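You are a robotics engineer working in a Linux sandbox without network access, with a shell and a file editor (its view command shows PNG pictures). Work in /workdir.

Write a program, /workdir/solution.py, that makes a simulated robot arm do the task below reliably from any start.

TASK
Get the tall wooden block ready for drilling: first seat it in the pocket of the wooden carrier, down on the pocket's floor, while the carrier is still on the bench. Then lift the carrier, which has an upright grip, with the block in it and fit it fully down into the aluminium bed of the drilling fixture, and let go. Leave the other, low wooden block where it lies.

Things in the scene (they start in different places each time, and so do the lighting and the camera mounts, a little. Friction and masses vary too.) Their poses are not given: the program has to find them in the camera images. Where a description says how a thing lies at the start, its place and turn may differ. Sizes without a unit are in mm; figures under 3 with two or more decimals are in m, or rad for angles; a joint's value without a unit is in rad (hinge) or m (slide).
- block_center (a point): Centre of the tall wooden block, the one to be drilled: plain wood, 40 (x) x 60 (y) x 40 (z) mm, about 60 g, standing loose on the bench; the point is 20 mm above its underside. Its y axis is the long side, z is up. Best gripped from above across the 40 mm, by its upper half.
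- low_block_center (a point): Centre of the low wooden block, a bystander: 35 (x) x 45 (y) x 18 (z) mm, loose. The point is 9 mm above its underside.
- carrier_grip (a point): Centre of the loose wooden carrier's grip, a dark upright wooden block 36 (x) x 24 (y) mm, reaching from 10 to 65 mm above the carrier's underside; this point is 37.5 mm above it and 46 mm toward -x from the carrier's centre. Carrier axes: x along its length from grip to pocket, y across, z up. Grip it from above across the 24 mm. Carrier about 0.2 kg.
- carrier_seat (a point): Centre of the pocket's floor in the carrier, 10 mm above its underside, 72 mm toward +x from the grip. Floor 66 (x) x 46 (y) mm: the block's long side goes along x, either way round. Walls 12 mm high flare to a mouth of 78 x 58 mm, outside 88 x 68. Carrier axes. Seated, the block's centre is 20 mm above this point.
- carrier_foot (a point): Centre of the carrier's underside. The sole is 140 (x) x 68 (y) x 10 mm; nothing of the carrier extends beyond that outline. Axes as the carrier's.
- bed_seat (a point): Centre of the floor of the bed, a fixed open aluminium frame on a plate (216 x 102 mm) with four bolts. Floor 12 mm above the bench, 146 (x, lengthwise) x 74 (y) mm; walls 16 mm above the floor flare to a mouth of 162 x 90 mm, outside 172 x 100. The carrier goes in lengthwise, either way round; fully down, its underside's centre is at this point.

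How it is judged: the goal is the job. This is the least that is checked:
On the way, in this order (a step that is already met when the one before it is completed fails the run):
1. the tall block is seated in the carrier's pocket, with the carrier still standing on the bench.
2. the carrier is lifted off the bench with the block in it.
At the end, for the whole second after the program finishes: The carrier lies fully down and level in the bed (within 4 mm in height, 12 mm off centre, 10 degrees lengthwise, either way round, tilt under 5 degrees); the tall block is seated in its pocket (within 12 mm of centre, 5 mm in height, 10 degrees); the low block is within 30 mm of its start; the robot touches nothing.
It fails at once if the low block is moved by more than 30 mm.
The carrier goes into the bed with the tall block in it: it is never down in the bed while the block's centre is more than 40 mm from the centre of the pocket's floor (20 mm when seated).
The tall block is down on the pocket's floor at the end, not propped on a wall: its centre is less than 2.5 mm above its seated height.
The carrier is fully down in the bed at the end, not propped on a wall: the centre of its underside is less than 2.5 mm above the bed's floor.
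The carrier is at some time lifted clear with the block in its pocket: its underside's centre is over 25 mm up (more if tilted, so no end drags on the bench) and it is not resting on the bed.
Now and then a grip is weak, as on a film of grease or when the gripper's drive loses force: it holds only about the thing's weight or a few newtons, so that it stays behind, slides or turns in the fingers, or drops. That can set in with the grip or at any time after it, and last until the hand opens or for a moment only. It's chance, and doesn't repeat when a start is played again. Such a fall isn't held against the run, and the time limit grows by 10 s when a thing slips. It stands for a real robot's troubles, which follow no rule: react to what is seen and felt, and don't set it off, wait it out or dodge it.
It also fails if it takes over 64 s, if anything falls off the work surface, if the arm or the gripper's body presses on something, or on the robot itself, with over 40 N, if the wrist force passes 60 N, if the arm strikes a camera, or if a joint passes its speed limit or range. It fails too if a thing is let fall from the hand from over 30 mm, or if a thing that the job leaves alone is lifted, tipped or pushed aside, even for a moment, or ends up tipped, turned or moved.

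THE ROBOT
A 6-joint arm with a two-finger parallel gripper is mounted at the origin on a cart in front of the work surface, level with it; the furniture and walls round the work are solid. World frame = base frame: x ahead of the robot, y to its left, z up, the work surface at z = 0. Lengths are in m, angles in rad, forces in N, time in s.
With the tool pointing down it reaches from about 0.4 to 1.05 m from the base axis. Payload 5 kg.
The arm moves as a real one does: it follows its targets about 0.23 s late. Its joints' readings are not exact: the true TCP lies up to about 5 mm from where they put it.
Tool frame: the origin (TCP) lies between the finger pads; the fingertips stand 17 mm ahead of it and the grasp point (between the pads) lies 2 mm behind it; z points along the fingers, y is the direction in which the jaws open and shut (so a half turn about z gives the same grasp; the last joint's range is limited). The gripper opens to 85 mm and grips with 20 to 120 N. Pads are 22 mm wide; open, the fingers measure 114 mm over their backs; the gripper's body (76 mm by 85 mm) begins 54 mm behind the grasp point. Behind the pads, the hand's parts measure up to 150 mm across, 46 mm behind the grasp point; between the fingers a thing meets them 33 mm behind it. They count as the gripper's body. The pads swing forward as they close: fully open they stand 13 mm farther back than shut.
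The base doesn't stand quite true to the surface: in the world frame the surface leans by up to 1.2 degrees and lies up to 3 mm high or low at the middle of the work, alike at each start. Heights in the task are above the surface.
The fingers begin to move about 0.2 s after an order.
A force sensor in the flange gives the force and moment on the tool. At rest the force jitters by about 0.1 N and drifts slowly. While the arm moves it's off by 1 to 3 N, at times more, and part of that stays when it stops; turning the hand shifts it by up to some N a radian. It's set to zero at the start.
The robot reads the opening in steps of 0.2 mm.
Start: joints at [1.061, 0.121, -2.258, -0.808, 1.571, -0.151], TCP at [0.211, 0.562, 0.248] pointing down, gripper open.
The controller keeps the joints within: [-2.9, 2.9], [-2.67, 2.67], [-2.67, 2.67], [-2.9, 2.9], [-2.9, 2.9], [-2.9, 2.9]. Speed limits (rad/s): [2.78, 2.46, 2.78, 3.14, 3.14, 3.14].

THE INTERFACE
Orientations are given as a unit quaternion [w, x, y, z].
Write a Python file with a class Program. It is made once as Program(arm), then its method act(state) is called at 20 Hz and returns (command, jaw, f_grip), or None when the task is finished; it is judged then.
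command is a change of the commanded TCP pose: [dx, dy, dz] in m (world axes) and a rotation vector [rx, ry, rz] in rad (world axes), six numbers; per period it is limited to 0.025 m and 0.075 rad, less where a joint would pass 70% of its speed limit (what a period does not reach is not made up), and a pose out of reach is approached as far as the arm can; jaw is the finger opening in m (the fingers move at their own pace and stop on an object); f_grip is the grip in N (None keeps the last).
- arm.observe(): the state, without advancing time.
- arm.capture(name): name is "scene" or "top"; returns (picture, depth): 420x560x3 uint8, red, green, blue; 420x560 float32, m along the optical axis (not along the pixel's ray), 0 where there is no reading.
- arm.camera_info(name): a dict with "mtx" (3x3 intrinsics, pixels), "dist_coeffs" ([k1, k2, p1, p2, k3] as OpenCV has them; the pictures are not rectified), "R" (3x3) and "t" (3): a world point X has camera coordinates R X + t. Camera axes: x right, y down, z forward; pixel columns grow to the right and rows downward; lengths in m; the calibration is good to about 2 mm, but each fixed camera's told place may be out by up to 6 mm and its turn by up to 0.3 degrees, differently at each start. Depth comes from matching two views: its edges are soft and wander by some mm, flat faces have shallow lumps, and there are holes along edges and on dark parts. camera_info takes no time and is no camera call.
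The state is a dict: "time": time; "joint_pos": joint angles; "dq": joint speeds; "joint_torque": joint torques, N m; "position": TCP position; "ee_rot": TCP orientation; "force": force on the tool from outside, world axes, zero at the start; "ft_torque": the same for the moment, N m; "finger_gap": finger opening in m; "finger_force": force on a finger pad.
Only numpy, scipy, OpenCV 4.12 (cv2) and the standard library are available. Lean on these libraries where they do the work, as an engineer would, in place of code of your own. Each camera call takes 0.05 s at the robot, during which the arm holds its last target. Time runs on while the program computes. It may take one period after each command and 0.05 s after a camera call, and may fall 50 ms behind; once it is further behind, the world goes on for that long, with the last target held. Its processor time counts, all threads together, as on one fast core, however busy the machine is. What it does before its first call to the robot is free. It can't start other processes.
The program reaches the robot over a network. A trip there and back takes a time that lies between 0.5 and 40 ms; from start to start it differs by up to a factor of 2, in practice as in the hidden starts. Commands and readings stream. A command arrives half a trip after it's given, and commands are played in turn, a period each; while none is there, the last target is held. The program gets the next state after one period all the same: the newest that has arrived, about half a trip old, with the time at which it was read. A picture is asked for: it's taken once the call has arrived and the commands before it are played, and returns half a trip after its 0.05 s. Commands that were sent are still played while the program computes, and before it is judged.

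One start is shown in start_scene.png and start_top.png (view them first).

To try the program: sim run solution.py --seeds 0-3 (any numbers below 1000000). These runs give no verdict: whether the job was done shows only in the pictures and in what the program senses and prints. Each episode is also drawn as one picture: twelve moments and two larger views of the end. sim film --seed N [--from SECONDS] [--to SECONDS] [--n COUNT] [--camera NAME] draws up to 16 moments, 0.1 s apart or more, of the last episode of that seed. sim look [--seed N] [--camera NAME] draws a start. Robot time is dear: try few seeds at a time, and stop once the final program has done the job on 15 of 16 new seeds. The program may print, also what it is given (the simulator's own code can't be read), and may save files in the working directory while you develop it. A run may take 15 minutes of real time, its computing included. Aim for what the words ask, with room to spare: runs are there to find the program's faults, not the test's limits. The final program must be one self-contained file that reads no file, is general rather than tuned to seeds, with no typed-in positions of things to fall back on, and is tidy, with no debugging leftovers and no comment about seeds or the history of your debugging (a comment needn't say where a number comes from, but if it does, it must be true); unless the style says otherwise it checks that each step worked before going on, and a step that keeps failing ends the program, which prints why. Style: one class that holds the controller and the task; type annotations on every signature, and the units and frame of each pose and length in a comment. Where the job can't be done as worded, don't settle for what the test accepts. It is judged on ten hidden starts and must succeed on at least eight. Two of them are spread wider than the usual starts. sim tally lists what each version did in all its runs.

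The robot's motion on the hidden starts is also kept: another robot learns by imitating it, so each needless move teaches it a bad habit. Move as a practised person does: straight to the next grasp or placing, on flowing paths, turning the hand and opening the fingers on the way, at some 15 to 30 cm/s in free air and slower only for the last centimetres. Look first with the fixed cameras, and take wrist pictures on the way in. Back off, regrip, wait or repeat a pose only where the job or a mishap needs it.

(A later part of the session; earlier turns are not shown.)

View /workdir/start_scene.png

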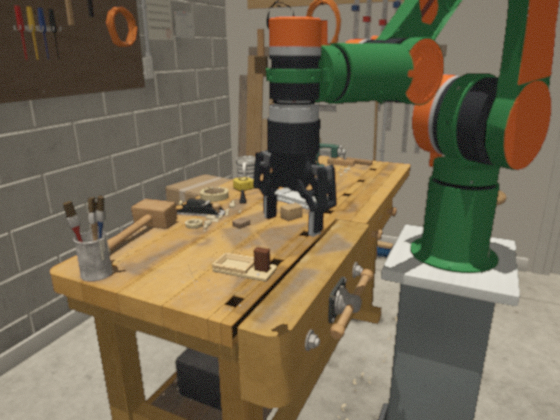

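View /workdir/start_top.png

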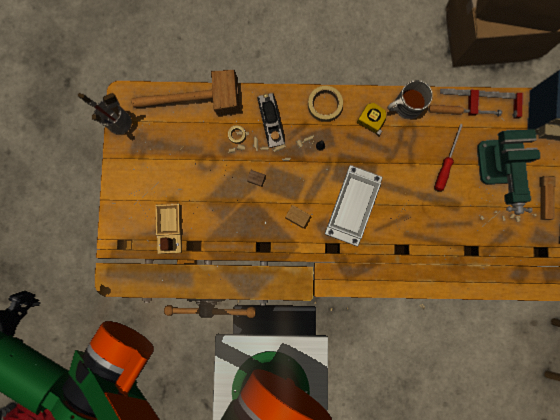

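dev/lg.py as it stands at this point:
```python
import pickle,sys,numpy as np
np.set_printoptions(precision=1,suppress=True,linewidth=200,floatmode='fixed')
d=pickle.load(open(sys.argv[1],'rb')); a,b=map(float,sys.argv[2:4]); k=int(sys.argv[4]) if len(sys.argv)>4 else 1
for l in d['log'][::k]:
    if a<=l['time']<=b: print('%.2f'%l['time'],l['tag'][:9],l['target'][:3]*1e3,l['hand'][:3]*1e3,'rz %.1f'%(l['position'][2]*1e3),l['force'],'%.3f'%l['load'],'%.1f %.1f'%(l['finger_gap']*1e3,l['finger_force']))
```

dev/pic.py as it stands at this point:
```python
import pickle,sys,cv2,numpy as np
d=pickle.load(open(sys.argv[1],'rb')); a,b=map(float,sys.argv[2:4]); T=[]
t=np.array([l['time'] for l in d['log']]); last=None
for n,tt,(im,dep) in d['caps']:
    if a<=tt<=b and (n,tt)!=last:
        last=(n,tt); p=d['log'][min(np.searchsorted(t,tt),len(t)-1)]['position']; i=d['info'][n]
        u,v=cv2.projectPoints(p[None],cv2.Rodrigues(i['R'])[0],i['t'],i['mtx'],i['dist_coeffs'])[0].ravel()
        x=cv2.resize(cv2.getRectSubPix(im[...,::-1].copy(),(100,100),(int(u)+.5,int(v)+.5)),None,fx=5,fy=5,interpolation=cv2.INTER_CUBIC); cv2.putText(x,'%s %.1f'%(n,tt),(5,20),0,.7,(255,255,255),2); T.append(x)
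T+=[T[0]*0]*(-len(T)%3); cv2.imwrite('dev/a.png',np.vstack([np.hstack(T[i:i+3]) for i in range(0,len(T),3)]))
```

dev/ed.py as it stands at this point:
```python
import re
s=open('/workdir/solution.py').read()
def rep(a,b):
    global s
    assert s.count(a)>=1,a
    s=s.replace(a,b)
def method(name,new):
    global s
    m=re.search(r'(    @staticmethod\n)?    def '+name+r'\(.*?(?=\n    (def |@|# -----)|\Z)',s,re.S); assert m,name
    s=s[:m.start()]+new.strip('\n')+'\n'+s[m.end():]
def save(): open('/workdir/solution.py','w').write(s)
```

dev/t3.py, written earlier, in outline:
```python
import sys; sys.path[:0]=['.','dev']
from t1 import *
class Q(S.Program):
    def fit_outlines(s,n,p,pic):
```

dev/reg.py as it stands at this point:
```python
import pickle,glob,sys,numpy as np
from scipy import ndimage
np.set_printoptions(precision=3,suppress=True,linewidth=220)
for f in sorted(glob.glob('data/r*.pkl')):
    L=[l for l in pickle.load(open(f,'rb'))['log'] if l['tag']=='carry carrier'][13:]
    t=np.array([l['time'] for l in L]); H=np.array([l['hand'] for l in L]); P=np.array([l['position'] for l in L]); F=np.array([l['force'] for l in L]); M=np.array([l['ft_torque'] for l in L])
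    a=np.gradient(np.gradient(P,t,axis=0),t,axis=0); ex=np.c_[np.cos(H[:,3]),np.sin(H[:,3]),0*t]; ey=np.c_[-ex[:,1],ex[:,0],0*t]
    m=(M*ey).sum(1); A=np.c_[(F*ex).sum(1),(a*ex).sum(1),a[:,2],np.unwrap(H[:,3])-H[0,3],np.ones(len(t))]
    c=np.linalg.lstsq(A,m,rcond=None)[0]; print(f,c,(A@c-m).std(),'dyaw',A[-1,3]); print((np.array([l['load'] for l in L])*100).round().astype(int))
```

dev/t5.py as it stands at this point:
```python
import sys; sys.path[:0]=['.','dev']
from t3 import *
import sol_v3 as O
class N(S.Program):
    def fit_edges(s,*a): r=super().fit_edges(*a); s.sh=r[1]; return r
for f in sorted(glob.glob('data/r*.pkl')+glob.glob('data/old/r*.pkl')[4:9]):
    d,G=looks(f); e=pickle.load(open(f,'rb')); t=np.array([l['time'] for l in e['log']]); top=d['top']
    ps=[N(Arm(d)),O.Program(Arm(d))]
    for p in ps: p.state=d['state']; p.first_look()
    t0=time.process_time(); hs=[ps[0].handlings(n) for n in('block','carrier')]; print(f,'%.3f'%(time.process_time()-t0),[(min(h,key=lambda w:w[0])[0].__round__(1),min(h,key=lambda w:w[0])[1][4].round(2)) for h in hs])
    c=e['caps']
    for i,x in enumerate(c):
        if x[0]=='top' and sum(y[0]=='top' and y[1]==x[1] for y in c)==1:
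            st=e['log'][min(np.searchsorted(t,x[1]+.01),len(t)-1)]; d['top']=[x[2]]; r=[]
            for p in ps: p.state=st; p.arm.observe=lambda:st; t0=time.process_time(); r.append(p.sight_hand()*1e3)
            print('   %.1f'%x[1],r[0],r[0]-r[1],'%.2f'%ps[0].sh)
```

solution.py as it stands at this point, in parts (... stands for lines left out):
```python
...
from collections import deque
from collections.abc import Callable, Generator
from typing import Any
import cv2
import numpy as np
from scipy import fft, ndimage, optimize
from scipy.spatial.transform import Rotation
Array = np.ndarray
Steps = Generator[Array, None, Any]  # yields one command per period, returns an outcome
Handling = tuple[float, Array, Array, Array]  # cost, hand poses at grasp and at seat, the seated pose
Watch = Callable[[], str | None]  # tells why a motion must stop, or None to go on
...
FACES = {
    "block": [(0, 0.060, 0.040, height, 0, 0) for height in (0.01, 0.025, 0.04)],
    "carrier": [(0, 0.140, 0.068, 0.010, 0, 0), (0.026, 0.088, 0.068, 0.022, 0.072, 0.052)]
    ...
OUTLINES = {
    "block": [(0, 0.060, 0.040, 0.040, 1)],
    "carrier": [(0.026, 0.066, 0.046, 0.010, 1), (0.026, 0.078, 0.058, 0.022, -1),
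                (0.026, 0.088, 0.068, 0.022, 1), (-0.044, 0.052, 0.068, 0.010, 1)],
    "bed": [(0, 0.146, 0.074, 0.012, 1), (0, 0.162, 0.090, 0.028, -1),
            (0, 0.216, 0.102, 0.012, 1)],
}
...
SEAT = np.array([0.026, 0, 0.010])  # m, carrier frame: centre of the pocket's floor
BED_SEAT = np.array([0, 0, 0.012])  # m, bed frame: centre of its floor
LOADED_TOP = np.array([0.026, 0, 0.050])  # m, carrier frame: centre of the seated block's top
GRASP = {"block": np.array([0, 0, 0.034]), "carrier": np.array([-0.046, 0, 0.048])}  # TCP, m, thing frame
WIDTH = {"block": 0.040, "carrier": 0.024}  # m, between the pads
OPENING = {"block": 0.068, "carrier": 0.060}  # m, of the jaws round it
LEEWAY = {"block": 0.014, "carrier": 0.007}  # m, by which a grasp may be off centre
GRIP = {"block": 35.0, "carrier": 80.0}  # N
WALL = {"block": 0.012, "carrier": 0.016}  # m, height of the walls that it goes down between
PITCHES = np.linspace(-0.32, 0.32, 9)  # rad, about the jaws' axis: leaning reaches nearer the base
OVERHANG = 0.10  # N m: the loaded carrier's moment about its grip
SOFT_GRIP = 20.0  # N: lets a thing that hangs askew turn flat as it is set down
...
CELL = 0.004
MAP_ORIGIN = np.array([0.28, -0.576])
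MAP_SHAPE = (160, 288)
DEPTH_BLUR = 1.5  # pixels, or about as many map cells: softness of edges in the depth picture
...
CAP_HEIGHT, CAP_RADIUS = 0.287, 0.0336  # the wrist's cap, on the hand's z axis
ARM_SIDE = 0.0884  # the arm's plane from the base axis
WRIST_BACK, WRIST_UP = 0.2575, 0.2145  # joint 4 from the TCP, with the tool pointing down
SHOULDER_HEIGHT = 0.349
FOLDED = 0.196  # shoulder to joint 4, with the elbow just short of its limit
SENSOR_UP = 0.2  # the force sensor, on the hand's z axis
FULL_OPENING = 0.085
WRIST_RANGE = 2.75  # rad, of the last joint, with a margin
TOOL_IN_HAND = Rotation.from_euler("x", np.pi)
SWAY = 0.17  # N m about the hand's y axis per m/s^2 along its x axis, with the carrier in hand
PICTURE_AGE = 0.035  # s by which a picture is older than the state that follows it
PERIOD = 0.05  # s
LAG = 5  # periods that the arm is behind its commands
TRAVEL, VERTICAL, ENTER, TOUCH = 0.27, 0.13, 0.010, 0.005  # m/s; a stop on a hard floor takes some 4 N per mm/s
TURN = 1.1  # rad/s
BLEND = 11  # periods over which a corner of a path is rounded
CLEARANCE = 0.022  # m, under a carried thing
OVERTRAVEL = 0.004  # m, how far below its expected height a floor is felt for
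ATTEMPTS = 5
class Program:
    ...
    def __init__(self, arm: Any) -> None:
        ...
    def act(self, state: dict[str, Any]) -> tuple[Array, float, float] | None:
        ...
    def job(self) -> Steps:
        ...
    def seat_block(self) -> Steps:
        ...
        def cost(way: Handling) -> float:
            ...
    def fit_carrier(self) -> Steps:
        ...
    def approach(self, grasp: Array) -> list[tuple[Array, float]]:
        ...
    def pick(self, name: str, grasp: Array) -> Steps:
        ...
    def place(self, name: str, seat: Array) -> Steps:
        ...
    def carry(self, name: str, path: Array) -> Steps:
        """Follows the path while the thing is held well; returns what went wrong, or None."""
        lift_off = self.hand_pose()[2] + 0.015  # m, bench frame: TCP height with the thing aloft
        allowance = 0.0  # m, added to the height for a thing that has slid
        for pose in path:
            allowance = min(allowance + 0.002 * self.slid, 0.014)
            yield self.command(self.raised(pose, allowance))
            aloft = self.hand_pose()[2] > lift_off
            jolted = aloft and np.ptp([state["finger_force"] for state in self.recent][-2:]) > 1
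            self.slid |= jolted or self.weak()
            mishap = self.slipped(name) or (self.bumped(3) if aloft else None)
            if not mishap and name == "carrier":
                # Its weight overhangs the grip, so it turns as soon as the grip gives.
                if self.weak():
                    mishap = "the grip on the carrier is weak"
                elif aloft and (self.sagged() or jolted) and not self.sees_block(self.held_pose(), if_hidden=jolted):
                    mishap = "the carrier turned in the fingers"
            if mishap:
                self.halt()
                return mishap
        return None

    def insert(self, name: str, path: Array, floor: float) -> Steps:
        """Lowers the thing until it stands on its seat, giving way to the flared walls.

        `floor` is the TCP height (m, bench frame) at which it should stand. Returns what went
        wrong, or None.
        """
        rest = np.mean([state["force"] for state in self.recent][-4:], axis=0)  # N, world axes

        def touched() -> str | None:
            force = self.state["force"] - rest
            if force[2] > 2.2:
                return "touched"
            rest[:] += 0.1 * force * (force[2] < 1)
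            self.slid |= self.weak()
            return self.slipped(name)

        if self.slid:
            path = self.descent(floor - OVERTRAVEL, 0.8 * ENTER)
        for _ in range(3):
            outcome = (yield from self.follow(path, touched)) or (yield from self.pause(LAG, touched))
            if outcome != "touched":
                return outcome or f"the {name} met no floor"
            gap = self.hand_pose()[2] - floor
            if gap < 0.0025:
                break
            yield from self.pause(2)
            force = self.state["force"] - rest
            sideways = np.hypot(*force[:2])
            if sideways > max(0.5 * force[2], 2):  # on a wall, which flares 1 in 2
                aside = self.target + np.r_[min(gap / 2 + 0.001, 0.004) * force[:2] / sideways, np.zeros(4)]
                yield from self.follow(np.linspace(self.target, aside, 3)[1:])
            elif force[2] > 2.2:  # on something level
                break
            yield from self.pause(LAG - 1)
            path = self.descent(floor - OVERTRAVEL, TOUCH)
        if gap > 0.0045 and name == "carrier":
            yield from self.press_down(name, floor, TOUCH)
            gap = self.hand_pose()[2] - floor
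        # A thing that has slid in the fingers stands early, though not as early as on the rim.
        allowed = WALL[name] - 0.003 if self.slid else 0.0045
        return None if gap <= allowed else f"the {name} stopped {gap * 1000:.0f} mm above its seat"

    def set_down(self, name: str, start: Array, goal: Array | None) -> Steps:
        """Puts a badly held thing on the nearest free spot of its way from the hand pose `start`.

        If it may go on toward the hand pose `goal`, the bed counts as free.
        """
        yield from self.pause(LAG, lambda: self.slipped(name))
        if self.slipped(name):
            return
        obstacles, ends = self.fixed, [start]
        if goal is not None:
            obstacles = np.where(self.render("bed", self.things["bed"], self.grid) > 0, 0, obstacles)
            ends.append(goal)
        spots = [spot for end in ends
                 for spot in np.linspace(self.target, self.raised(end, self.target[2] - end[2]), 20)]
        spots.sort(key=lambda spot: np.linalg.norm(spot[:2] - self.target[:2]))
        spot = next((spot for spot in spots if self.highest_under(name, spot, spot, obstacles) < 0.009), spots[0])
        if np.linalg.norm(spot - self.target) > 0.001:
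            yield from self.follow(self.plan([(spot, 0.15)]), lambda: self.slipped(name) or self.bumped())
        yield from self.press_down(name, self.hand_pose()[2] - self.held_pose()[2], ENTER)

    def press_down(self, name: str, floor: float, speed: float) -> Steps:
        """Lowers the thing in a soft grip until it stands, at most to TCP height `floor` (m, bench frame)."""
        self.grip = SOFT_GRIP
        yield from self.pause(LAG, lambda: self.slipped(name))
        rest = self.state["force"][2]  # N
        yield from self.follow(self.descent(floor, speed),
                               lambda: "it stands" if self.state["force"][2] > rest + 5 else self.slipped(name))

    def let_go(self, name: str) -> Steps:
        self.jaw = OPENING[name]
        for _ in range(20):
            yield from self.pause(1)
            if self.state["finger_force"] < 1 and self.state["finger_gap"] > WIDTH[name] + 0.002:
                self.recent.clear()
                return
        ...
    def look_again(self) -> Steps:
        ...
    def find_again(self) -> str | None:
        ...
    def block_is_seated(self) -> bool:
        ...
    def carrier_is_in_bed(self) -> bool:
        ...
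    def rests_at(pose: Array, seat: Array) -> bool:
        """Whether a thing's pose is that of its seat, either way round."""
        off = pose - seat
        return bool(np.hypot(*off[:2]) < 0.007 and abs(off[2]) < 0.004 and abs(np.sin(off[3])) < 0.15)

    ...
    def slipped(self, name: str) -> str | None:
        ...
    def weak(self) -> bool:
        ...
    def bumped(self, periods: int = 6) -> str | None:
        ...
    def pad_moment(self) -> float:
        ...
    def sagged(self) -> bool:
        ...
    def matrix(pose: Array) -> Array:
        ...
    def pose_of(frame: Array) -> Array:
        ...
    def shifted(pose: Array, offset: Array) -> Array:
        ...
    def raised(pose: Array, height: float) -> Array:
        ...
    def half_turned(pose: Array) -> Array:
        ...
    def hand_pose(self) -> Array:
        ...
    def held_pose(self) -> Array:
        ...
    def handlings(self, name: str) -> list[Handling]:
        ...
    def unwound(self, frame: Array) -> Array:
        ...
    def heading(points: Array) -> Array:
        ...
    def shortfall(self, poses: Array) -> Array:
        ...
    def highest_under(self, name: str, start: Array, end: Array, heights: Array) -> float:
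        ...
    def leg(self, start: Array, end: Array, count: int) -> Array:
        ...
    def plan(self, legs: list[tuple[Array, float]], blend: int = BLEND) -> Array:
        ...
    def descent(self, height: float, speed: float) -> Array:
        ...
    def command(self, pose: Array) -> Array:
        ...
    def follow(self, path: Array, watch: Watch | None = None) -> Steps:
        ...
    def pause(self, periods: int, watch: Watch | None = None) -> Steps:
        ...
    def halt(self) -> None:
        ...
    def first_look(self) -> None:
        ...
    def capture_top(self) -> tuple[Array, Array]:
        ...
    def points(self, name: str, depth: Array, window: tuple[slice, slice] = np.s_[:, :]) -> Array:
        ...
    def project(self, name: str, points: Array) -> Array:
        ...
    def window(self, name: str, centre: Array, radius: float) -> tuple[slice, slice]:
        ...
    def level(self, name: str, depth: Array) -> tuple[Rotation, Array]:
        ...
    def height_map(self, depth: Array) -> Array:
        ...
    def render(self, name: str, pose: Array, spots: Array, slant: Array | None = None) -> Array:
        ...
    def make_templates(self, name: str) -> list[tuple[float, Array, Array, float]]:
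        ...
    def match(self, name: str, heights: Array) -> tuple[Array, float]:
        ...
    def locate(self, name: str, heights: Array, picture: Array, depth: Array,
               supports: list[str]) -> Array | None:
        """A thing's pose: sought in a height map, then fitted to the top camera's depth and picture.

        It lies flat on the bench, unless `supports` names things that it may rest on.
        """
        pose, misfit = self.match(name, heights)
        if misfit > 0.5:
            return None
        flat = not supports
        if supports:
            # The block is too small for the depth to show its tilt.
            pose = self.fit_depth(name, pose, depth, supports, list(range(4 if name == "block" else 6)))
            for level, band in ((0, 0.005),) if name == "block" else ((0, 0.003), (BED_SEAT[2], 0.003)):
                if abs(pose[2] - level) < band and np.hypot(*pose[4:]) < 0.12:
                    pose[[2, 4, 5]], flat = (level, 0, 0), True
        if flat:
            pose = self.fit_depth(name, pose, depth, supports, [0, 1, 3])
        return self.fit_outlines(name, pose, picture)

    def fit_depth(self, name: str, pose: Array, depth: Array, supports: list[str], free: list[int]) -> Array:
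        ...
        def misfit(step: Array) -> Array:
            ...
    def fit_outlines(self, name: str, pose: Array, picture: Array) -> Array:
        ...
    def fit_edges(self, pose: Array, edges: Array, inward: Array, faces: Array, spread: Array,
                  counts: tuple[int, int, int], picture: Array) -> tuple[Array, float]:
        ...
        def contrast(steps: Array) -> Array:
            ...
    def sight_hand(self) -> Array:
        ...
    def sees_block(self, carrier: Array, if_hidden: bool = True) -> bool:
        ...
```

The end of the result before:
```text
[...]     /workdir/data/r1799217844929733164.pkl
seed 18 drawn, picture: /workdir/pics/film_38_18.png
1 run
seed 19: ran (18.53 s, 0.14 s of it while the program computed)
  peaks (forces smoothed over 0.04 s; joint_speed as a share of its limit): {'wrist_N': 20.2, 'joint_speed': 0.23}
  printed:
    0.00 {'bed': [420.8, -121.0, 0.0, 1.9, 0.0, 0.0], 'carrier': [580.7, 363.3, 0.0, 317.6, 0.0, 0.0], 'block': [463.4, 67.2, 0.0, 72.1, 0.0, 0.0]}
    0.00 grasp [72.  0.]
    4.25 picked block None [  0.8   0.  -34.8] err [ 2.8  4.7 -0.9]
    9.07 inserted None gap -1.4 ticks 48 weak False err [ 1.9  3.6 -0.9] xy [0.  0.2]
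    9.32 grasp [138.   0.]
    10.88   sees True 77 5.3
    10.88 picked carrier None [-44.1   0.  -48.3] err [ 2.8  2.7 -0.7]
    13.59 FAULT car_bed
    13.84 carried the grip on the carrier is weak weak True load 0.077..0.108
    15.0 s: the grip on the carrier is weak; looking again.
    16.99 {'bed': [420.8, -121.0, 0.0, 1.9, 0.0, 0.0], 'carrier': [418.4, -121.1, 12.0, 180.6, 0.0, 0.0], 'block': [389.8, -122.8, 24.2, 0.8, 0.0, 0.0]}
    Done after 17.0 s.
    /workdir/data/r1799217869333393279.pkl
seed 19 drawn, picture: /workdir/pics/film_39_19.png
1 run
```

```bash
cd /workdir; python3 dev/lg.py data/r1799217738563059325.pkl 15.2 16.2; echo; python3 dev/lg.py data/r1799217738563059325.pkl 19.3 22.2; echo; python3 dev/lg.py data/r1799217844929733164.pkl 61 62.5;  python3 dev/pic.py data/r1799217844929733164.pkl 19 31; cp dev/a.png dev/b.png; python3 dev/pic.py data/r1799217738563059325.pkl 14 19
```

View /workdir/pics/film_38_18.png

View /workdir/dev/a.png

```text
15.22 pick carr [603.7 230.4  47.2] [604.1 230.5  48.5] rz 47.4 [-4.3  2.5  0.4] -0.000 40.6 0.0
15.33 pick carr [603.7 230.4  47.2] [604.0 230.5  48.3] rz 46.8 [-4.4  5.9  3.4] 0.003 24.3 2.4
15.38 carry car [603.7 230.4  48.9] [604.4 230.6  48.5] rz 47.1 [-6.4  2.8  4.2] -0.121 23.0 77.8
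15.50 carry car [603.7 230.4  49.2] [604.5 230.6  48.5] rz 47.1 [-10.1  -0.2  15.0] -0.388 23.0 79.3
15.55 carry car [603.7 230.4  50.1] [604.5 230.6  48.5] rz 47.1 [-9.9 -0.4 14.8] -0.660 23.0 79.3
15.60 carry car [603.7 230.4  51.7] [604.5 230.6  48.5] rz 47.1 [-8.7  0.7 11.0] -0.859 23.0 79.2
15.65 carry car [603.7 230.4  54.3] [604.4 230.6  48.5] rz 47.1 [-2.7  2.8  4.8] -0.685 23.0 77.9
15.70 carry car [603.7 230.4  57.9] [604.3 230.6  48.6] rz 47.2 [-4.5  2.5 -1.6] -0.419 23.0 78.1
15.75 carry car [603.7 230.4  62.5] [604.2 230.5  49.0] rz 47.6 [-4.7  2.6 -2.6] -0.134 23.0 78.4
15.80 carry car [603.7 230.4  67.9] [604.2 230.5  50.0] rz 48.5 [-4.3  2.7 -2.9] 0.106 23.0 78.3
15.85 carry car [603.7 230.2  73.7] [604.1 230.5  51.6] rz 50.2 [-4.8  2.8 -3.5] 0.080 23.0 78.4
15.90 carry car [603.7 229.5  79.5] [603.9 230.4  54.0] rz 52.6 [-3.9  2.2 -2.7] 0.094 23.0 78.4
15.95 carry car [603.8 227.7  84.9] [603.6 230.2  57.3] rz 55.8 [-4.1  1.2 -3.3] 0.099 23.0 78.3
16.00 carry car [604.0 224.3  89.5] [603.4 230.1  61.5] rz 60.1 [-4.4  1.0 -3.4] 0.105 23.0 78.4
16.05 carry car [604.4 218.8  93.1] [603.5 230.0  66.7] rz 65.3 [-3.8  2.9 -3.4] 0.111 23.0 78.4
16.10 carry car [604.8 211.2  95.7] [603.9 229.7  72.6] rz 71.1 [-4.0  2.5 -1.9] 0.100 23.0 78.4
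16.15 carry car [605.4 201.5  97.3] [604.5 228.6  78.6] rz 77.2 [-3.6  3.6 -2.5] 0.109 23.0 78.4
16.20 carry car [606.1 190.1  98.1] [605.1 226.5  84.3] rz 83.0 [-4.4  3.4 -1.4] 0.107 23.0 78.4

19.32 insert ca [ 628.2 -176.8   70.4] [ 628.2 -176.7   73.2] rz 78.4 [-4.4  1.8 -2.1] 0.095 22.8 78.9
19.38 insert ca [ 628.2 -176.8   69.9] [ 628.2 -176.7   72.7] rz 77.9 [-3.9  2.2 -1.3] 0.078 22.8 79.1
19.43 insert ca [ 628.2 -176.8   69.4] [ 628.2 -176.7   72.2] rz 77.4 [-3.7  3.5 -0.1] 0.048 22.8 79.3
19.48 insert ca [ 628.2 -176.8   72.1] [ 628.2 -176.7   71.8] rz 77.0 [-4.4  4.3  0.8] 0.003 22.8 79.4
19.52 insert ca [ 628.2 -176.8   72.1] [ 628.2 -176.6   71.2] rz 76.5 [-4.1  4.8 -2.3] 0.048 22.8 79.0
19.57 insert ca [ 628.4 -174.8   72.1] [ 628.2 -176.5   70.7] rz 75.9 [-3.8  4.9 -0.6] 0.075 22.8 79.1
19.62 insert ca [ 628.6 -172.8   72.1] [ 628.0 -176.4   70.4] rz 75.6 [-4.0  4.0 -1.5] 0.107 22.8 79.1
19.68 insert ca [ 628.6 -172.8   72.1] [ 628.1 -176.5   70.5] rz 75.7 [-4.5  3.4 -2.3] 0.127 22.8 79.1
19.73 insert ca [ 628.6 -172.8   72.1] [ 628.1 -176.5   70.7] rz 75.9 [-4.8  3.8 -3.4] 0.075 22.8 79.0
19.77 insert ca [ 628.6 -172.8   72.1] [ 628.4 -176.2   71.1] rz 76.3 [-4.1  2.2 -2.4] 0.054 22.8 79.0
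19.82 insert ca [ 628.6 -172.8   72.1] [ 628.7 -175.8   71.7] rz 76.9 [-3.4  1.4 -1.9] 0.068 22.8 79.1
19.88 insert ca [ 628.6 -172.8   72.0] [ 629.2 -175.2   72.4] rz 77.6 [-3.2  1.7 -2.2] 0.105 22.8 79.1
19.93 insert ca [ 628.6 -172.8   71.8] [ 629.5 -174.7   72.8] rz 78.0 [-3.1  1.7 -2.3] 0.119 22.8 79.1
19.98 insert ca [ 628.6 -172.8   71.6] [ 629.6 -174.3   73.1] rz 78.3 [-2.8  1.9 -2.1] 0.138 22.8 79.1
20.02 insert ca [ 628.6 -172.8   71.3] [ 629.6 -173.9   73.1] rz 78.3 [-2.5  2.2 -2.2] 0.146 22.8 79.1
20.07 insert ca [ 628.6 -172.8   71.1] [ 629.4 -173.6   72.9] rz 78.1 [-2.7  1.4 -2.4] 0.154 22.8 79.1
20.12 insert ca [ 628.6 -172.8   70.8] [ 629.2 -173.3   72.8] rz 77.9 [-2.3  1.3 -2.1] 0.163 22.8 79.1
20.18 insert ca [ 628.6 -172.8   70.6] [ 629.0 -173.2   72.6] rz 77.8 [-2.9  1.5 -2.0] 0.164 22.8 79.1
20.23 insert ca [ 628.6 -172.8   70.3] [ 628.9 -173.1   72.5] rz 77.7 [-2.3  1.8 -2.2] 0.155 22.8 79.1
20.27 insert ca [ 628.6 -172.8   70.1] [ 628.9 -173.1   72.3] rz 77.5 [-2.6  0.9 -1.9] 0.147 22.8 79.1
20.32 insert ca [ 628.6 -172.8   69.9] [ 628.8 -173.0   72.1] rz 77.2 [-2.6  1.1 -2.3] 0.141 22.8 79.1
20.38 insert ca [ 628.6 -172.8   69.6] [ 628.8 -173.0   71.7] rz 76.8 [-3.1  0.8 -1.6] 0.137 22.8 79.1
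20.43 insert ca [ 628.6 -172.8   69.4] [ 628.6 -172.9   71.2] rz 76.3 [-2.8  0.9 -1.9] 0.133 22.8 79.1
20.48 insert ca [ 628.6 -172.8   69.1] [ 628.5 -172.8   70.7] rz 75.8 [-3.0  0.7 -2.2] 0.133 22.8 79.1
20.52 insert ca [ 628.6 -172.8   68.9] [ 628.4 -172.7   70.2] rz 75.3 [-2.7  0.7 -2.0] 0.135 22.8 79.1
20.57 insert ca [ 628.6 -172.8   68.6] [ 628.3 -172.7   69.8] rz 75.0 [-2.3  0.4 -2.6] 0.141 22.8 79.1
20.62 insert ca [ 628.6 -172.8   68.4] [ 628.2 -172.7   69.5] rz 74.7 [-2.8  0.9 -2.7] 0.146 22.8 79.1
20.68 insert ca [ 628.6 -172.8   68.1] [ 628.2 -172.6   69.3] rz 74.4 [-2.5  0.4 -2.1] 0.147 22.8 79.1
20.73 insert ca [ 628.6 -172.8   67.9] [ 628.1 -172.6   69.0] rz 74.2 [-2.4  1.1 -2.0] 0.147 22.8 79.1
20.77 insert ca [ 628.6 -172.8   67.6] [ 628.1 -172.6   68.8] rz 73.9 [-2.9  1.2 -1.7] 0.136 22.8 79.1
20.82 insert ca [ 628.6 -172.8   67.4] [ 628.1 -172.6   68.6] rz 73.7 [-3.0  0.8 -0.4] 0.108 22.8 79.1
20.88 insert ca [ 628.6 -172.8   68.7] [ 628.0 -172.6   68.4] rz 73.5 [-2.1  0.7  1.0] 0.065 22.8 79.4
20.93 insert ca [ 628.6 -172.8   68.7] [ 628.0 -172.6   68.2] rz 73.3 [-2.1  0.7  2.8] 0.000 22.8 79.6
20.98 insert ca [ 628.6 -172.8   68.7] [ 628.1 -172.6   68.0] rz 73.2 [-1.9  0.9  3.4] -0.072 22.8 79.8
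21.02 insert ca [ 628.6 -172.8   68.7] [ 628.2 -172.6   68.0] rz 73.1 [-4.8  1.2  2.4] -0.240 22.8 79.6
21.07 insert ca [ 628.6 -172.8   68.7] [ 628.2 -172.7   68.0] rz 73.2 [-4.7  1.5  2.4] -0.381 22.8 79.6
21.12 insert ca [ 628.6 -172.8   68.7] [ 628.2 -172.7   68.0] rz 73.2 [-4.5  1.2  2.4] -0.491 22.8 79.6
21.18 insert ca [ 628.6 -172.8   68.7] [ 628.2 -172.7   68.0] rz 73.1 [-3.3  1.7  3.1] -0.538 22.8 79.6
21.23 insert ca [ 628.6 -172.8   68.6] [ 628.2 -172.7   68.0] rz 73.1 [-3.3  1.2  3.0] -0.474 22.8 79.6
21.27 insert ca [ 628.6 -172.8   68.4] [ 628.2 -172.7   68.0] rz 73.1 [-4.1  1.0  2.5] -0.452 22.8 79.6
21.32 insert ca [ 628.6 -172.8   68.2] [ 628.2 -172.7   68.1] rz 73.2 [-4.7  0.9  2.1] -0.449 22.8 79.6
21.38 insert ca [ 628.6 -172.8   68.0] [ 628.3 -172.7   68.2] rz 73.3 [-4.8  0.5  1.4] -0.462 22.8 79.6
21.43 insert ca [ 628.6 -172.8   67.7] [ 628.3 -172.7   68.3] rz 73.5 [-4.4  0.5  0.9] -0.449 22.8 79.5
21.48 insert ca [ 628.6 -172.8   67.5] [ 628.3 -172.7   68.4] rz 73.5 [-4.4  0.7  0.3] -0.401 22.8 79.5
21.52 insert ca [ 628.6 -172.8   67.2] [ 628.4 -172.7   68.4] rz 73.5 [-4.4  0.8  0.5] -0.353 22.8 79.5
21.57 insert ca [ 628.6 -172.8   67.0] [ 628.4 -172.7   68.4] rz 73.5 [-4.7  1.1  0.2] -0.315 22.8 79.5
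21.62 insert ca [ 628.6 -172.8   66.7] [ 628.6 -172.8   68.5] rz 73.7 [-3.9  1.2 -0.1] -0.286 22.8 79.4
21.68 insert ca [ 628.6 -172.8   66.5] [ 628.8 -172.9   68.6] rz 73.8 [-4.2  1.2 -0.3] -0.254 22.8 79.3
21.73 insert ca [ 628.6 -172.8   66.2] [ 628.9 -172.9   68.6] rz 73.7 [-3.9  1.5  0.5] -0.231 22.8 79.3
21.77 insert ca [ 628.6 -172.8   66.0] [ 629.0 -173.0   68.4] rz 73.5 [-2.5  1.4  2.0] -0.190 22.8 79.5
21.82 insert ca [ 628.6 -172.8   65.7] [ 629.0 -173.0   68.1] rz 73.2 [-2.5  1.6  4.8] -0.185 22.8 79.9
21.88 insert ca [ 628.6 -172.8   65.5] [ 629.1 -173.0   67.7] rz 72.9 [-1.5  2.0  7.1] -0.223 22.8 80.2
21.93 release [ 628.6 -172.8   67.7] [ 629.1 -173.0   67.4] rz 72.6 [-0.9  1.8  8.5] -0.274 23.0 80.5
21.98 release [ 628.6 -172.8   67.7] [ 629.2 -173.1   67.2] rz 72.4 [-1.7  2.4 10.3] -0.381 23.0 80.7
22.02 release [ 628.6 -172.8   67.7] [ 629.3 -173.1   67.1] rz 72.2 [-1.0  2.1 11.1] -0.479 23.0 80.9
22.07 release [ 628.6 -172.8   67.7] [ 629.3 -173.1   67.1] rz 72.2 [-1.6  2.2 11.2] -0.582 23.0 80.8
22.12 release [ 628.6 -172.8   67.7] [ 629.3 -173.1   67.1] rz 72.3 [-3.7  2.0 10.2] -0.728 23.0 80.7
22.18 look [ 628.6 -172.8   67.8] [ 629.2 -173.0   67.0] rz 72.2 [-4.4  1.3  0.8] 0.000 27.5 0.0

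61.02 insert ca [ 647.7 -262.2   68.2] [ 644.2 -262.7   67.1] rz 71.2 [7.3 1.4 2.8] 0.638 22.8 79.3
61.08 insert ca [ 647.7 -262.2   68.2] [ 644.3 -262.5   67.1] rz 71.2 [6.0 1.1 1.6] 0.636 22.8 79.0
61.12 insert ca [ 647.7 -262.2   68.2] [ 644.6 -262.3   66.9] rz 71.1 [ 2.9  1.5 -0.6] 0.505 22.8 78.4
61.17 insert ca [ 647.7 -262.2   68.2] [ 645.1 -262.1   67.0] rz 71.1 [ 2.5  1.4 -2.1] 0.354 22.8 78.4
61.23 insert ca [ 647.7 -262.2   68.1] [ 645.9 -262.1   67.3] rz 71.4 [ 2.7  1.7 -2.5] 0.224 22.8 78.4
61.27 insert ca [ 647.7 -262.2   67.9] [ 646.7 -262.2   67.7] rz 71.9 [ 2.4  1.0 -2.3] 0.130 22.8 78.4
61.33 insert ca [ 647.7 -262.2   67.7] [ 647.2 -262.2   68.0] rz 72.2 [ 2.1  1.0 -2.0] 0.110 22.8 78.4
61.38 insert ca [ 647.7 -262.2   67.4] [ 647.4 -262.2   68.1] rz 72.3 [ 2.2  0.5 -2.3] 0.107 22.8 78.4
61.42 insert ca [ 647.7 -262.2   67.2] [ 647.5 -262.2   68.1] rz 72.3 [ 2.0  1.4 -2.7] 0.111 22.8 78.4
61.48 insert ca [ 647.7 -262.2   66.9] [ 647.5 -262.2   68.1] rz 72.3 [ 1.8  1.0 -2.7] 0.116 22.8 78.4
61.52 insert ca [ 647.7 -262.2   66.7] [ 647.5 -262.2   68.1] rz 72.3 [ 2.0  1.1 -2.7] 0.120 22.8 78.4
61.58 insert ca [ 647.7 -262.2   66.4] [ 647.6 -262.2   68.2] rz 72.3 [ 2.2  1.1 -2.4] 0.121 22.8 78.4
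61.62 insert ca [ 647.7 -262.2   66.2] [ 647.7 -262.2   68.2] rz 72.3 [ 2.1  1.6 -2.5] 0.122 22.8 78.4
61.67 insert ca [ 647.7 -262.2   65.9] [ 647.7 -262.3   68.1] rz 72.2 [ 2.1  1.2 -2.7] 0.117 22.8 78.4
61.73 insert ca [ 647.7 -262.2   65.7] [ 647.7 -262.3   67.8] rz 72.0 [ 2.0  1.5 -2.7] 0.117 22.8 78.4
61.77 insert ca [ 647.7 -262.2   65.4] [ 647.8 -262.3   67.5] rz 71.6 [ 2.5  1.4 -2.3] 0.117 22.8 78.4
61.83 insert ca [ 647.7 -262.2   65.2] [ 647.7 -262.2   67.0] rz 71.2 [ 2.7  0.8 -2.6] 0.114 22.8 78.4
61.88 insert ca [ 647.7 -262.2   64.9] [ 647.7 -262.2   66.6] rz 70.7 [ 3.4  1.0 -2.1] 0.114 22.8 78.4
61.92 insert ca [ 647.7 -262.2   64.7] [ 647.6 -262.1   66.1] rz 70.3 [ 3.1  1.8 -2.1] 0.114 22.8 78.4
61.98 insert ca [ 647.7 -262.2   64.4] [ 647.6 -262.1   65.8] rz 69.9 [ 2.4  1.2 -2.0] 0.114 22.8 78.4
62.02 insert ca [ 647.7 -262.2   64.2] [ 647.5 -262.1   65.5] rz 69.7 [ 2.6  1.4 -2.0] 0.111 22.8 78.4
62.08 insert ca [ 647.7 -262.2   63.9] [ 647.6 -262.2   65.3] rz 69.5 [ 3.3  1.8 -1.7] 0.109 22.8 78.4
62.12 insert ca [ 647.7 -262.2   63.7] [ 647.6 -262.2   65.2] rz 69.3 [ 3.1  1.5 -2.0] 0.107 22.8 78.4
62.17 insert ca [ 647.7 -262.2   63.4] [ 647.6 -262.2   65.0] rz 69.1 [ 3.3  1.4 -1.4] 0.108 22.8 78.4
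62.23 insert ca [ 647.7 -262.2   65.1] [ 647.7 -262.2   64.8] rz 69.0 [1.9 1.3 2.6] 0.068 22.8 79.1
62.27 insert ca [ 647.7 -262.2   65.1] [ 647.9 -262.3   64.8] rz 68.9 [1.4 1.1 4.9] 0.013 22.8 79.4
62.33 release [ 647.7 -262.2   65.1] [ 648.0 -262.4   64.8] rz 68.9 [0.9 1.5 7.9] -0.070 22.8 79.8
62.38 release [ 647.7 -262.2   65.1] [ 648.0 -262.4   64.8] rz 68.9 [0.9 1.9 6.8] -0.152 22.8 79.8
62.42 release [ 647.7 -262.2   65.1] [ 648.0 -262.4   64.8] rz 68.9 [1.1 2.1 7.1] -0.189 22.8 79.8
62.48 release [ 647.7 -262.2   65.1] [ 648.0 -262.4   64.8] rz 68.9 [1.3 1.7 7.4] -0.205 22.8 79.8
```

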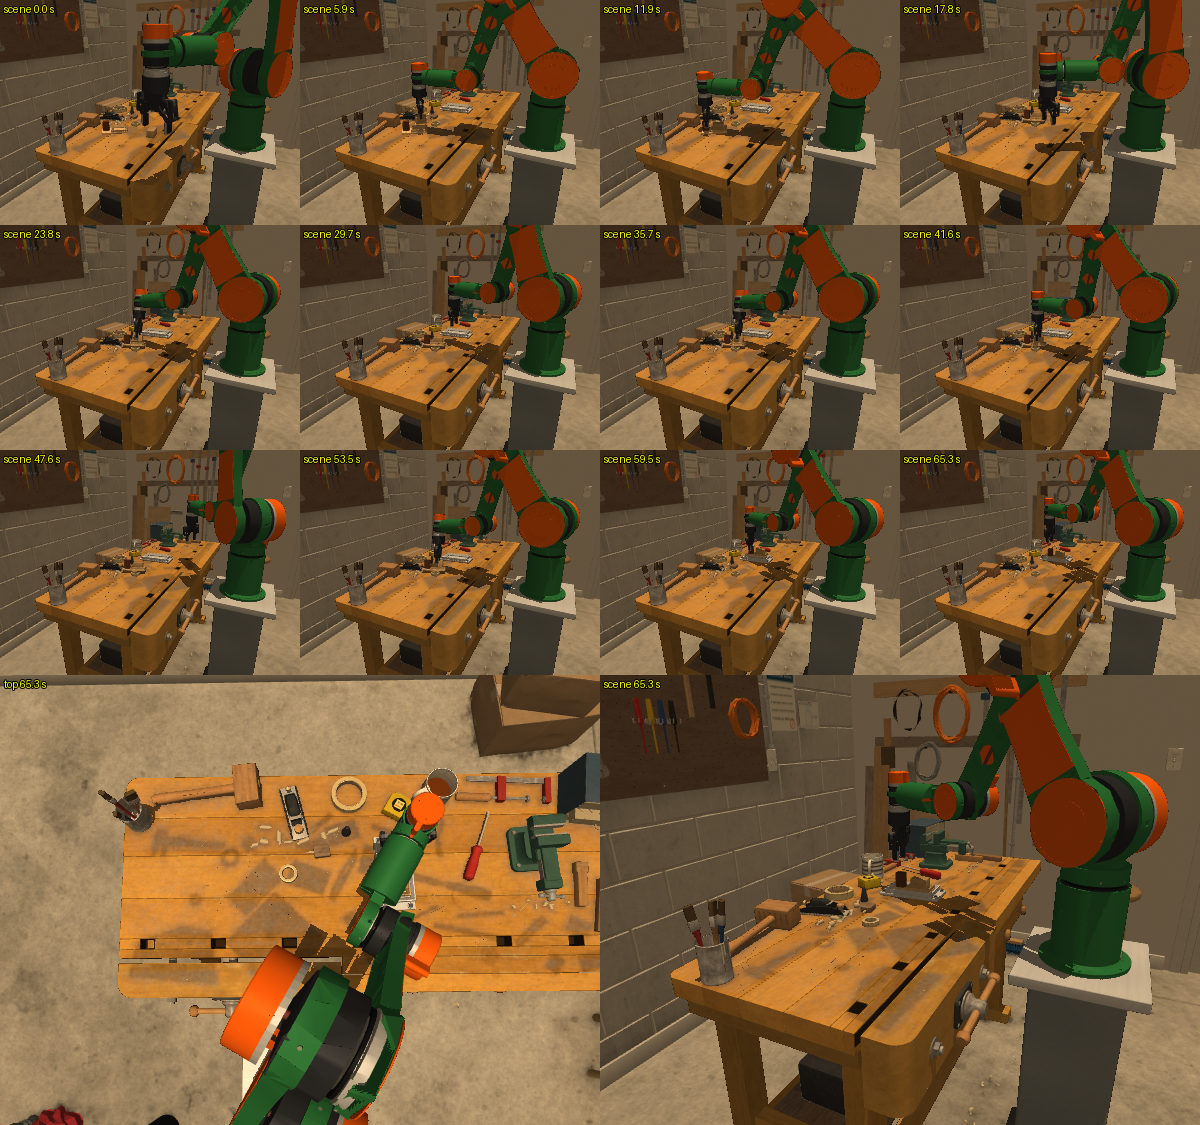

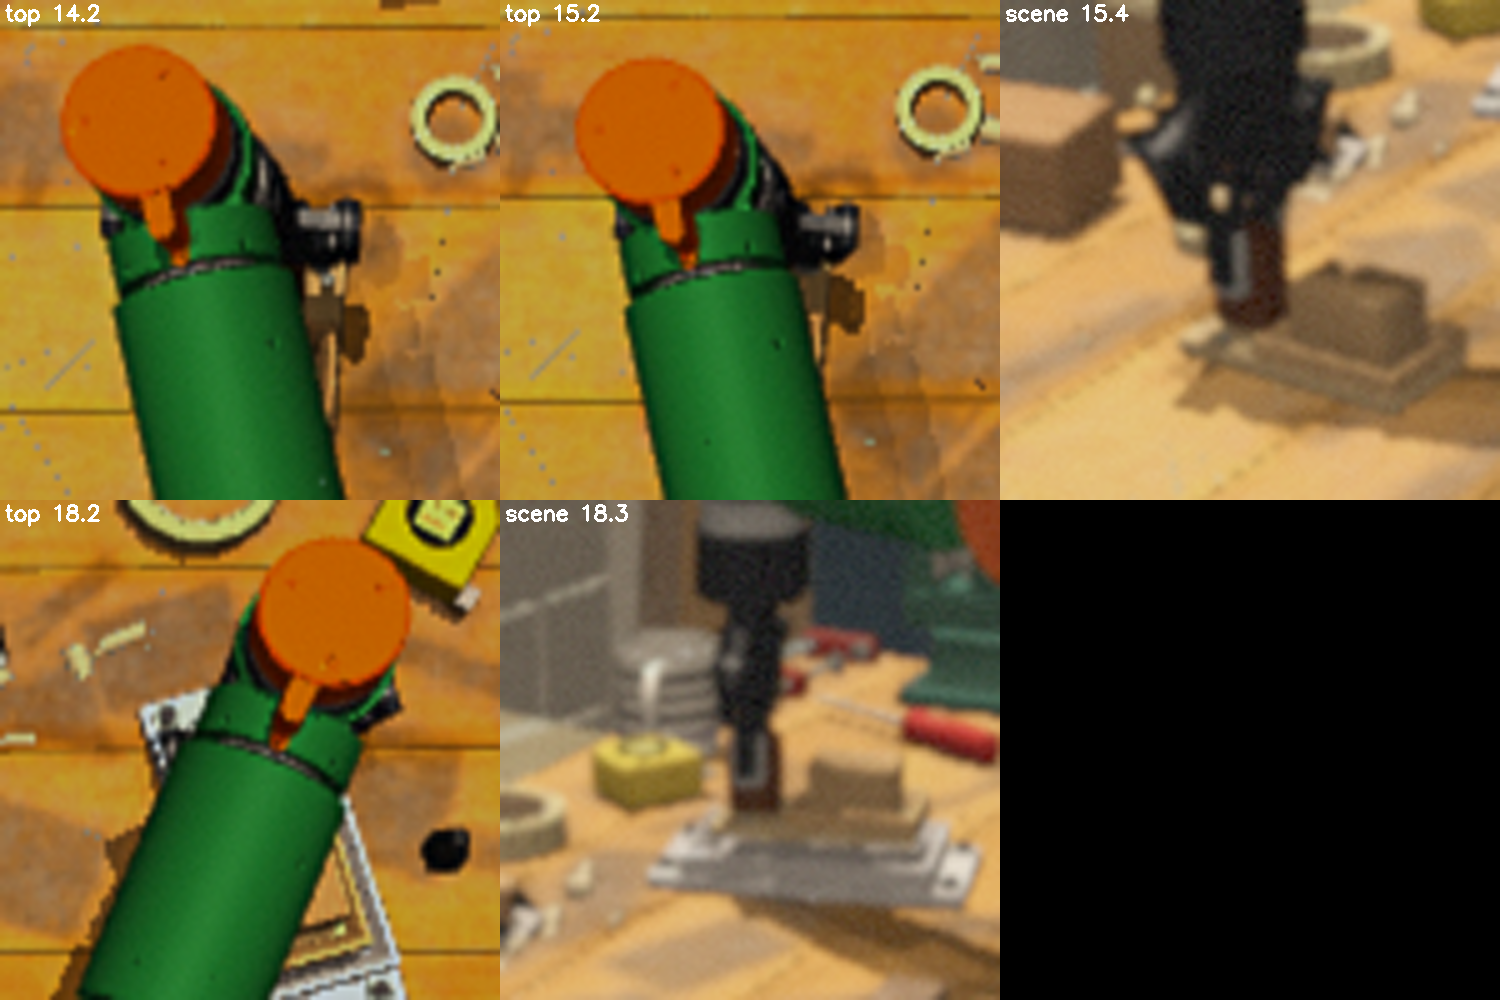

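```bash
cd /workdir; python3 dev/lg.py data/r1799217738563059325.pkl 16.2 18.6 | awk '{printf "%s ",$NF}'; echo; python3 - <<'E'
import pickle,glob,numpy as np
o=[]
for f in sorted(glob.glob('data/r*.pkl')+glob.glob('data/old/r*.pkl')):
    L=pickle.load(open(f,'rb'))['log']; m=0; k=0
    for i,l in enumerate(L):
        k=k+1 if l['tag']=='carry carrier' else 0
        if k==1: z=l['hand'][2]
        if k>4 and l['hand'][2]>z+.015: m=max(m,abs(l['finger_force']-L[i-1]['finger_force']))
    o.append(round(float(m),2))
print(o)
import sys; sys.path.insert(0,'dev')
from ed import *
rep('[-2:]) > 1\n','[-2:]) > 0.35\n')
method('press_down','''
    def press_down(self, name: str, floor: float, speed: float) -> Steps:
        """Lowers the thing in a soft grip until it stands, at most to TCP height `floor` (m, bench frame)."""
        self.grip = SOFT_GRIP
        self.target = self.raised(self.target, 0.0015)  # the jaws ease only when nothing pries them
        yield from self.pause(2 * LAG, lambda: self.slipped(name))
        rest = self.state["force"][2]  # N
        yield from self.follow(self.descent(floor, speed),
                               lambda: "it stands" if self.state["force"][2] > rest + 8 else self.slipped(name))
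''')
rep('self.held_pose()[2], ENTER)','self.held_pose()[2], 0.8 * ENTER)')
rep('''        flat = not supports
''','''        if name == "block" and supports:
            carrier = self.things["carrier"]
            if np.hypot(*(pose - self.shifted(carrier, LOADED_TOP))[:2]) < 0.015:
                # Too small for the depth to show its tilt, the block is taken to lean as its pocket does.
                pose = self.shifted(carrier, SEAT) + [0, 0, 0, np.arctan(np.tan(pose[3] - carrier[3])), 0, 0]
        flat = not supports
''')
rep("            # The block is too small for the depth to show its tilt.\n","")
rep('np.hypot(*off[:2]) < 0.007 and abs(off[2]) < 0.004','np.hypot(*off[:2]) < 0.009 and abs(off[2]) < 0.004')
save()
E
cat > dev/t6.py <<'E'
import sys; sys.path[:0]=['.','dev']
from t3 import *
for f in sorted(glob.glob('data/r*.pkl')+glob.glob('data/old/r*.pkl')):
    d,G=looks(f)
    if not G: continue
    p=Q(Arm(d)); p.out=[]; p.state=d['state']; p.first_look()
    for g in G:
        p.out=[]; d['top']=g; r=p.find_again(); print(f[-10:],r,p.out[0][0],p.things['carrier']*K,(p.things['block']-p.shifted(p.things['carrier'],S.SEAT))[:4]*K[:4],p.block_is_seated(),p.carrier_is_in_bed())
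E
python3 dev/t6.py
```

```text
78.4 78.4 78.4 78.4 78.4 78.4 78.4 78.4 78.4 78.4 78.4 78.4 78.4 78.4 78.4 78.4 78.4 78.4 78.4 78.4 78.4 78.4 78.4 78.4 78.4 78.4 78.4 78.4 78.3 78.4 78.4 78.4 78.4 78.4 78.4 78.4 78.4 78.5 78.4 78.4 78.4 78.4 78.4 78.4 78.4 78.3 
[0.12, 0.15, 0.2, 0.04, 0.19, 0.04, 0.03, 0.05, 0.02, 0.11, 0.06, 0.1, 0.11, 3.29, 0.06, 0.08, 0.1, 0.08, 0.2, 0.07, 0.04, 0.05, 0.1, 0.12, 0.08, 0.09, 78.41, 78.29]
119295.pkl None loaded [557.9 278.4   0.  169.3   0.    0. ] [0.6 2.8 0.5 0.3] True False
291086.pkl None loaded [422.3 297.2   0.   91.9   0.    0. ] [ 0.8  1.8 -0.8 -0.9] True False
291086.pkl None loaded [ 574.8 -353.6   12.   344.3    0.     0. ] [2.1 0.8 0.6 2.2] True True
578648.pkl None carrier [ 549.8 -316.2    0.     8.6    0.     0. ] [ 48.2 243.9 -10.   -0.7] False False
578648.pkl None loaded [ 550.4 -318.1    0.     9.1    0.     0. ] [-1.  -3.1  2.7 -0.8] True False
578648.pkl None loaded [558.8 248.4  12.   10.9   0.    0. ] [-0.6 -2.9  2.3 -0.3] True True
396540.pkl None loaded [ 478.5 -175.     0.    29.6    0.     0. ] [-0.8 -3.   3.4 -0.1] True False
396540.pkl None loaded [531.9 299.7  12.  341.3   0.    0. ] [ 0.  -3.7  1.2 -0.7] True True
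126814.pkl None loaded [ 501.6 -143.9    0.   345.3    0.     0. ] [-1.7 -0.8  2.1 -1.3] True False
627136.pkl None loaded [ 473.1 -159.1   12.   198.6    0.     0. ] [ 0.7 -0.4  1.1 -1.1] True True
626832.pkl None loaded [609.7 326.9  12.   -3.    0.    0. ] [-0.8  0.1  1.2 -0.6] True True
886623.pkl None loaded [451.  213.8  22.5  18.1  -9.    2. ] [-1.9  0.5  1.  -0.4] True False
886623.pkl None loaded [451.  213.7  22.5  17.8  -8.3   1.4] [0.4 1.2 0.5 0.2] True False
856655.pkl None loaded [ 508.6 -259.8    0.   164.9    0.     0. ] [ 0.7 -1.2  1.6  0.1] True False
059325.pkl None loaded [557.2 233.    0.  177.4   0.    0. ] [ 2.6 -2.4  2.6 -0.4] True False
059325.pkl None loaded [ 584.4 -189.5   12.   196.1    0.     0. ] [ 2.4 -0.2  0.  -1.3] True True
430669.pkl None loaded [ 549.8 -332.7    0.    36.9    0.     0. ] [ 0.  -3.8  1.   0.7] True False
733164.pkl None loaded [630.4   8.6  11.1 195.8   1.  -18.8] [-2.  -2.6 -1.7  1.4] True False
733164.pkl None loaded [630.5   4.6  11.  196.7   1.1 -15.7] [-0.6 -3.  -1.2  0.8] True False
733164.pkl None loaded [629.2   2.6  11.2 196.8   1.9 -15.3] [-0.4 -3.6 -1.   1.2] True False
733164.pkl None loaded [630.8   1.   10.4 197.7   1.2 -14.6] [ 0.4 -3.  -1.2  0.2] True False
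393279.pkl None loaded [ 418.4 -121.1   12.   180.5    0.     0. ] [-2.7 -1.5  2.2 -0.2] True True
```

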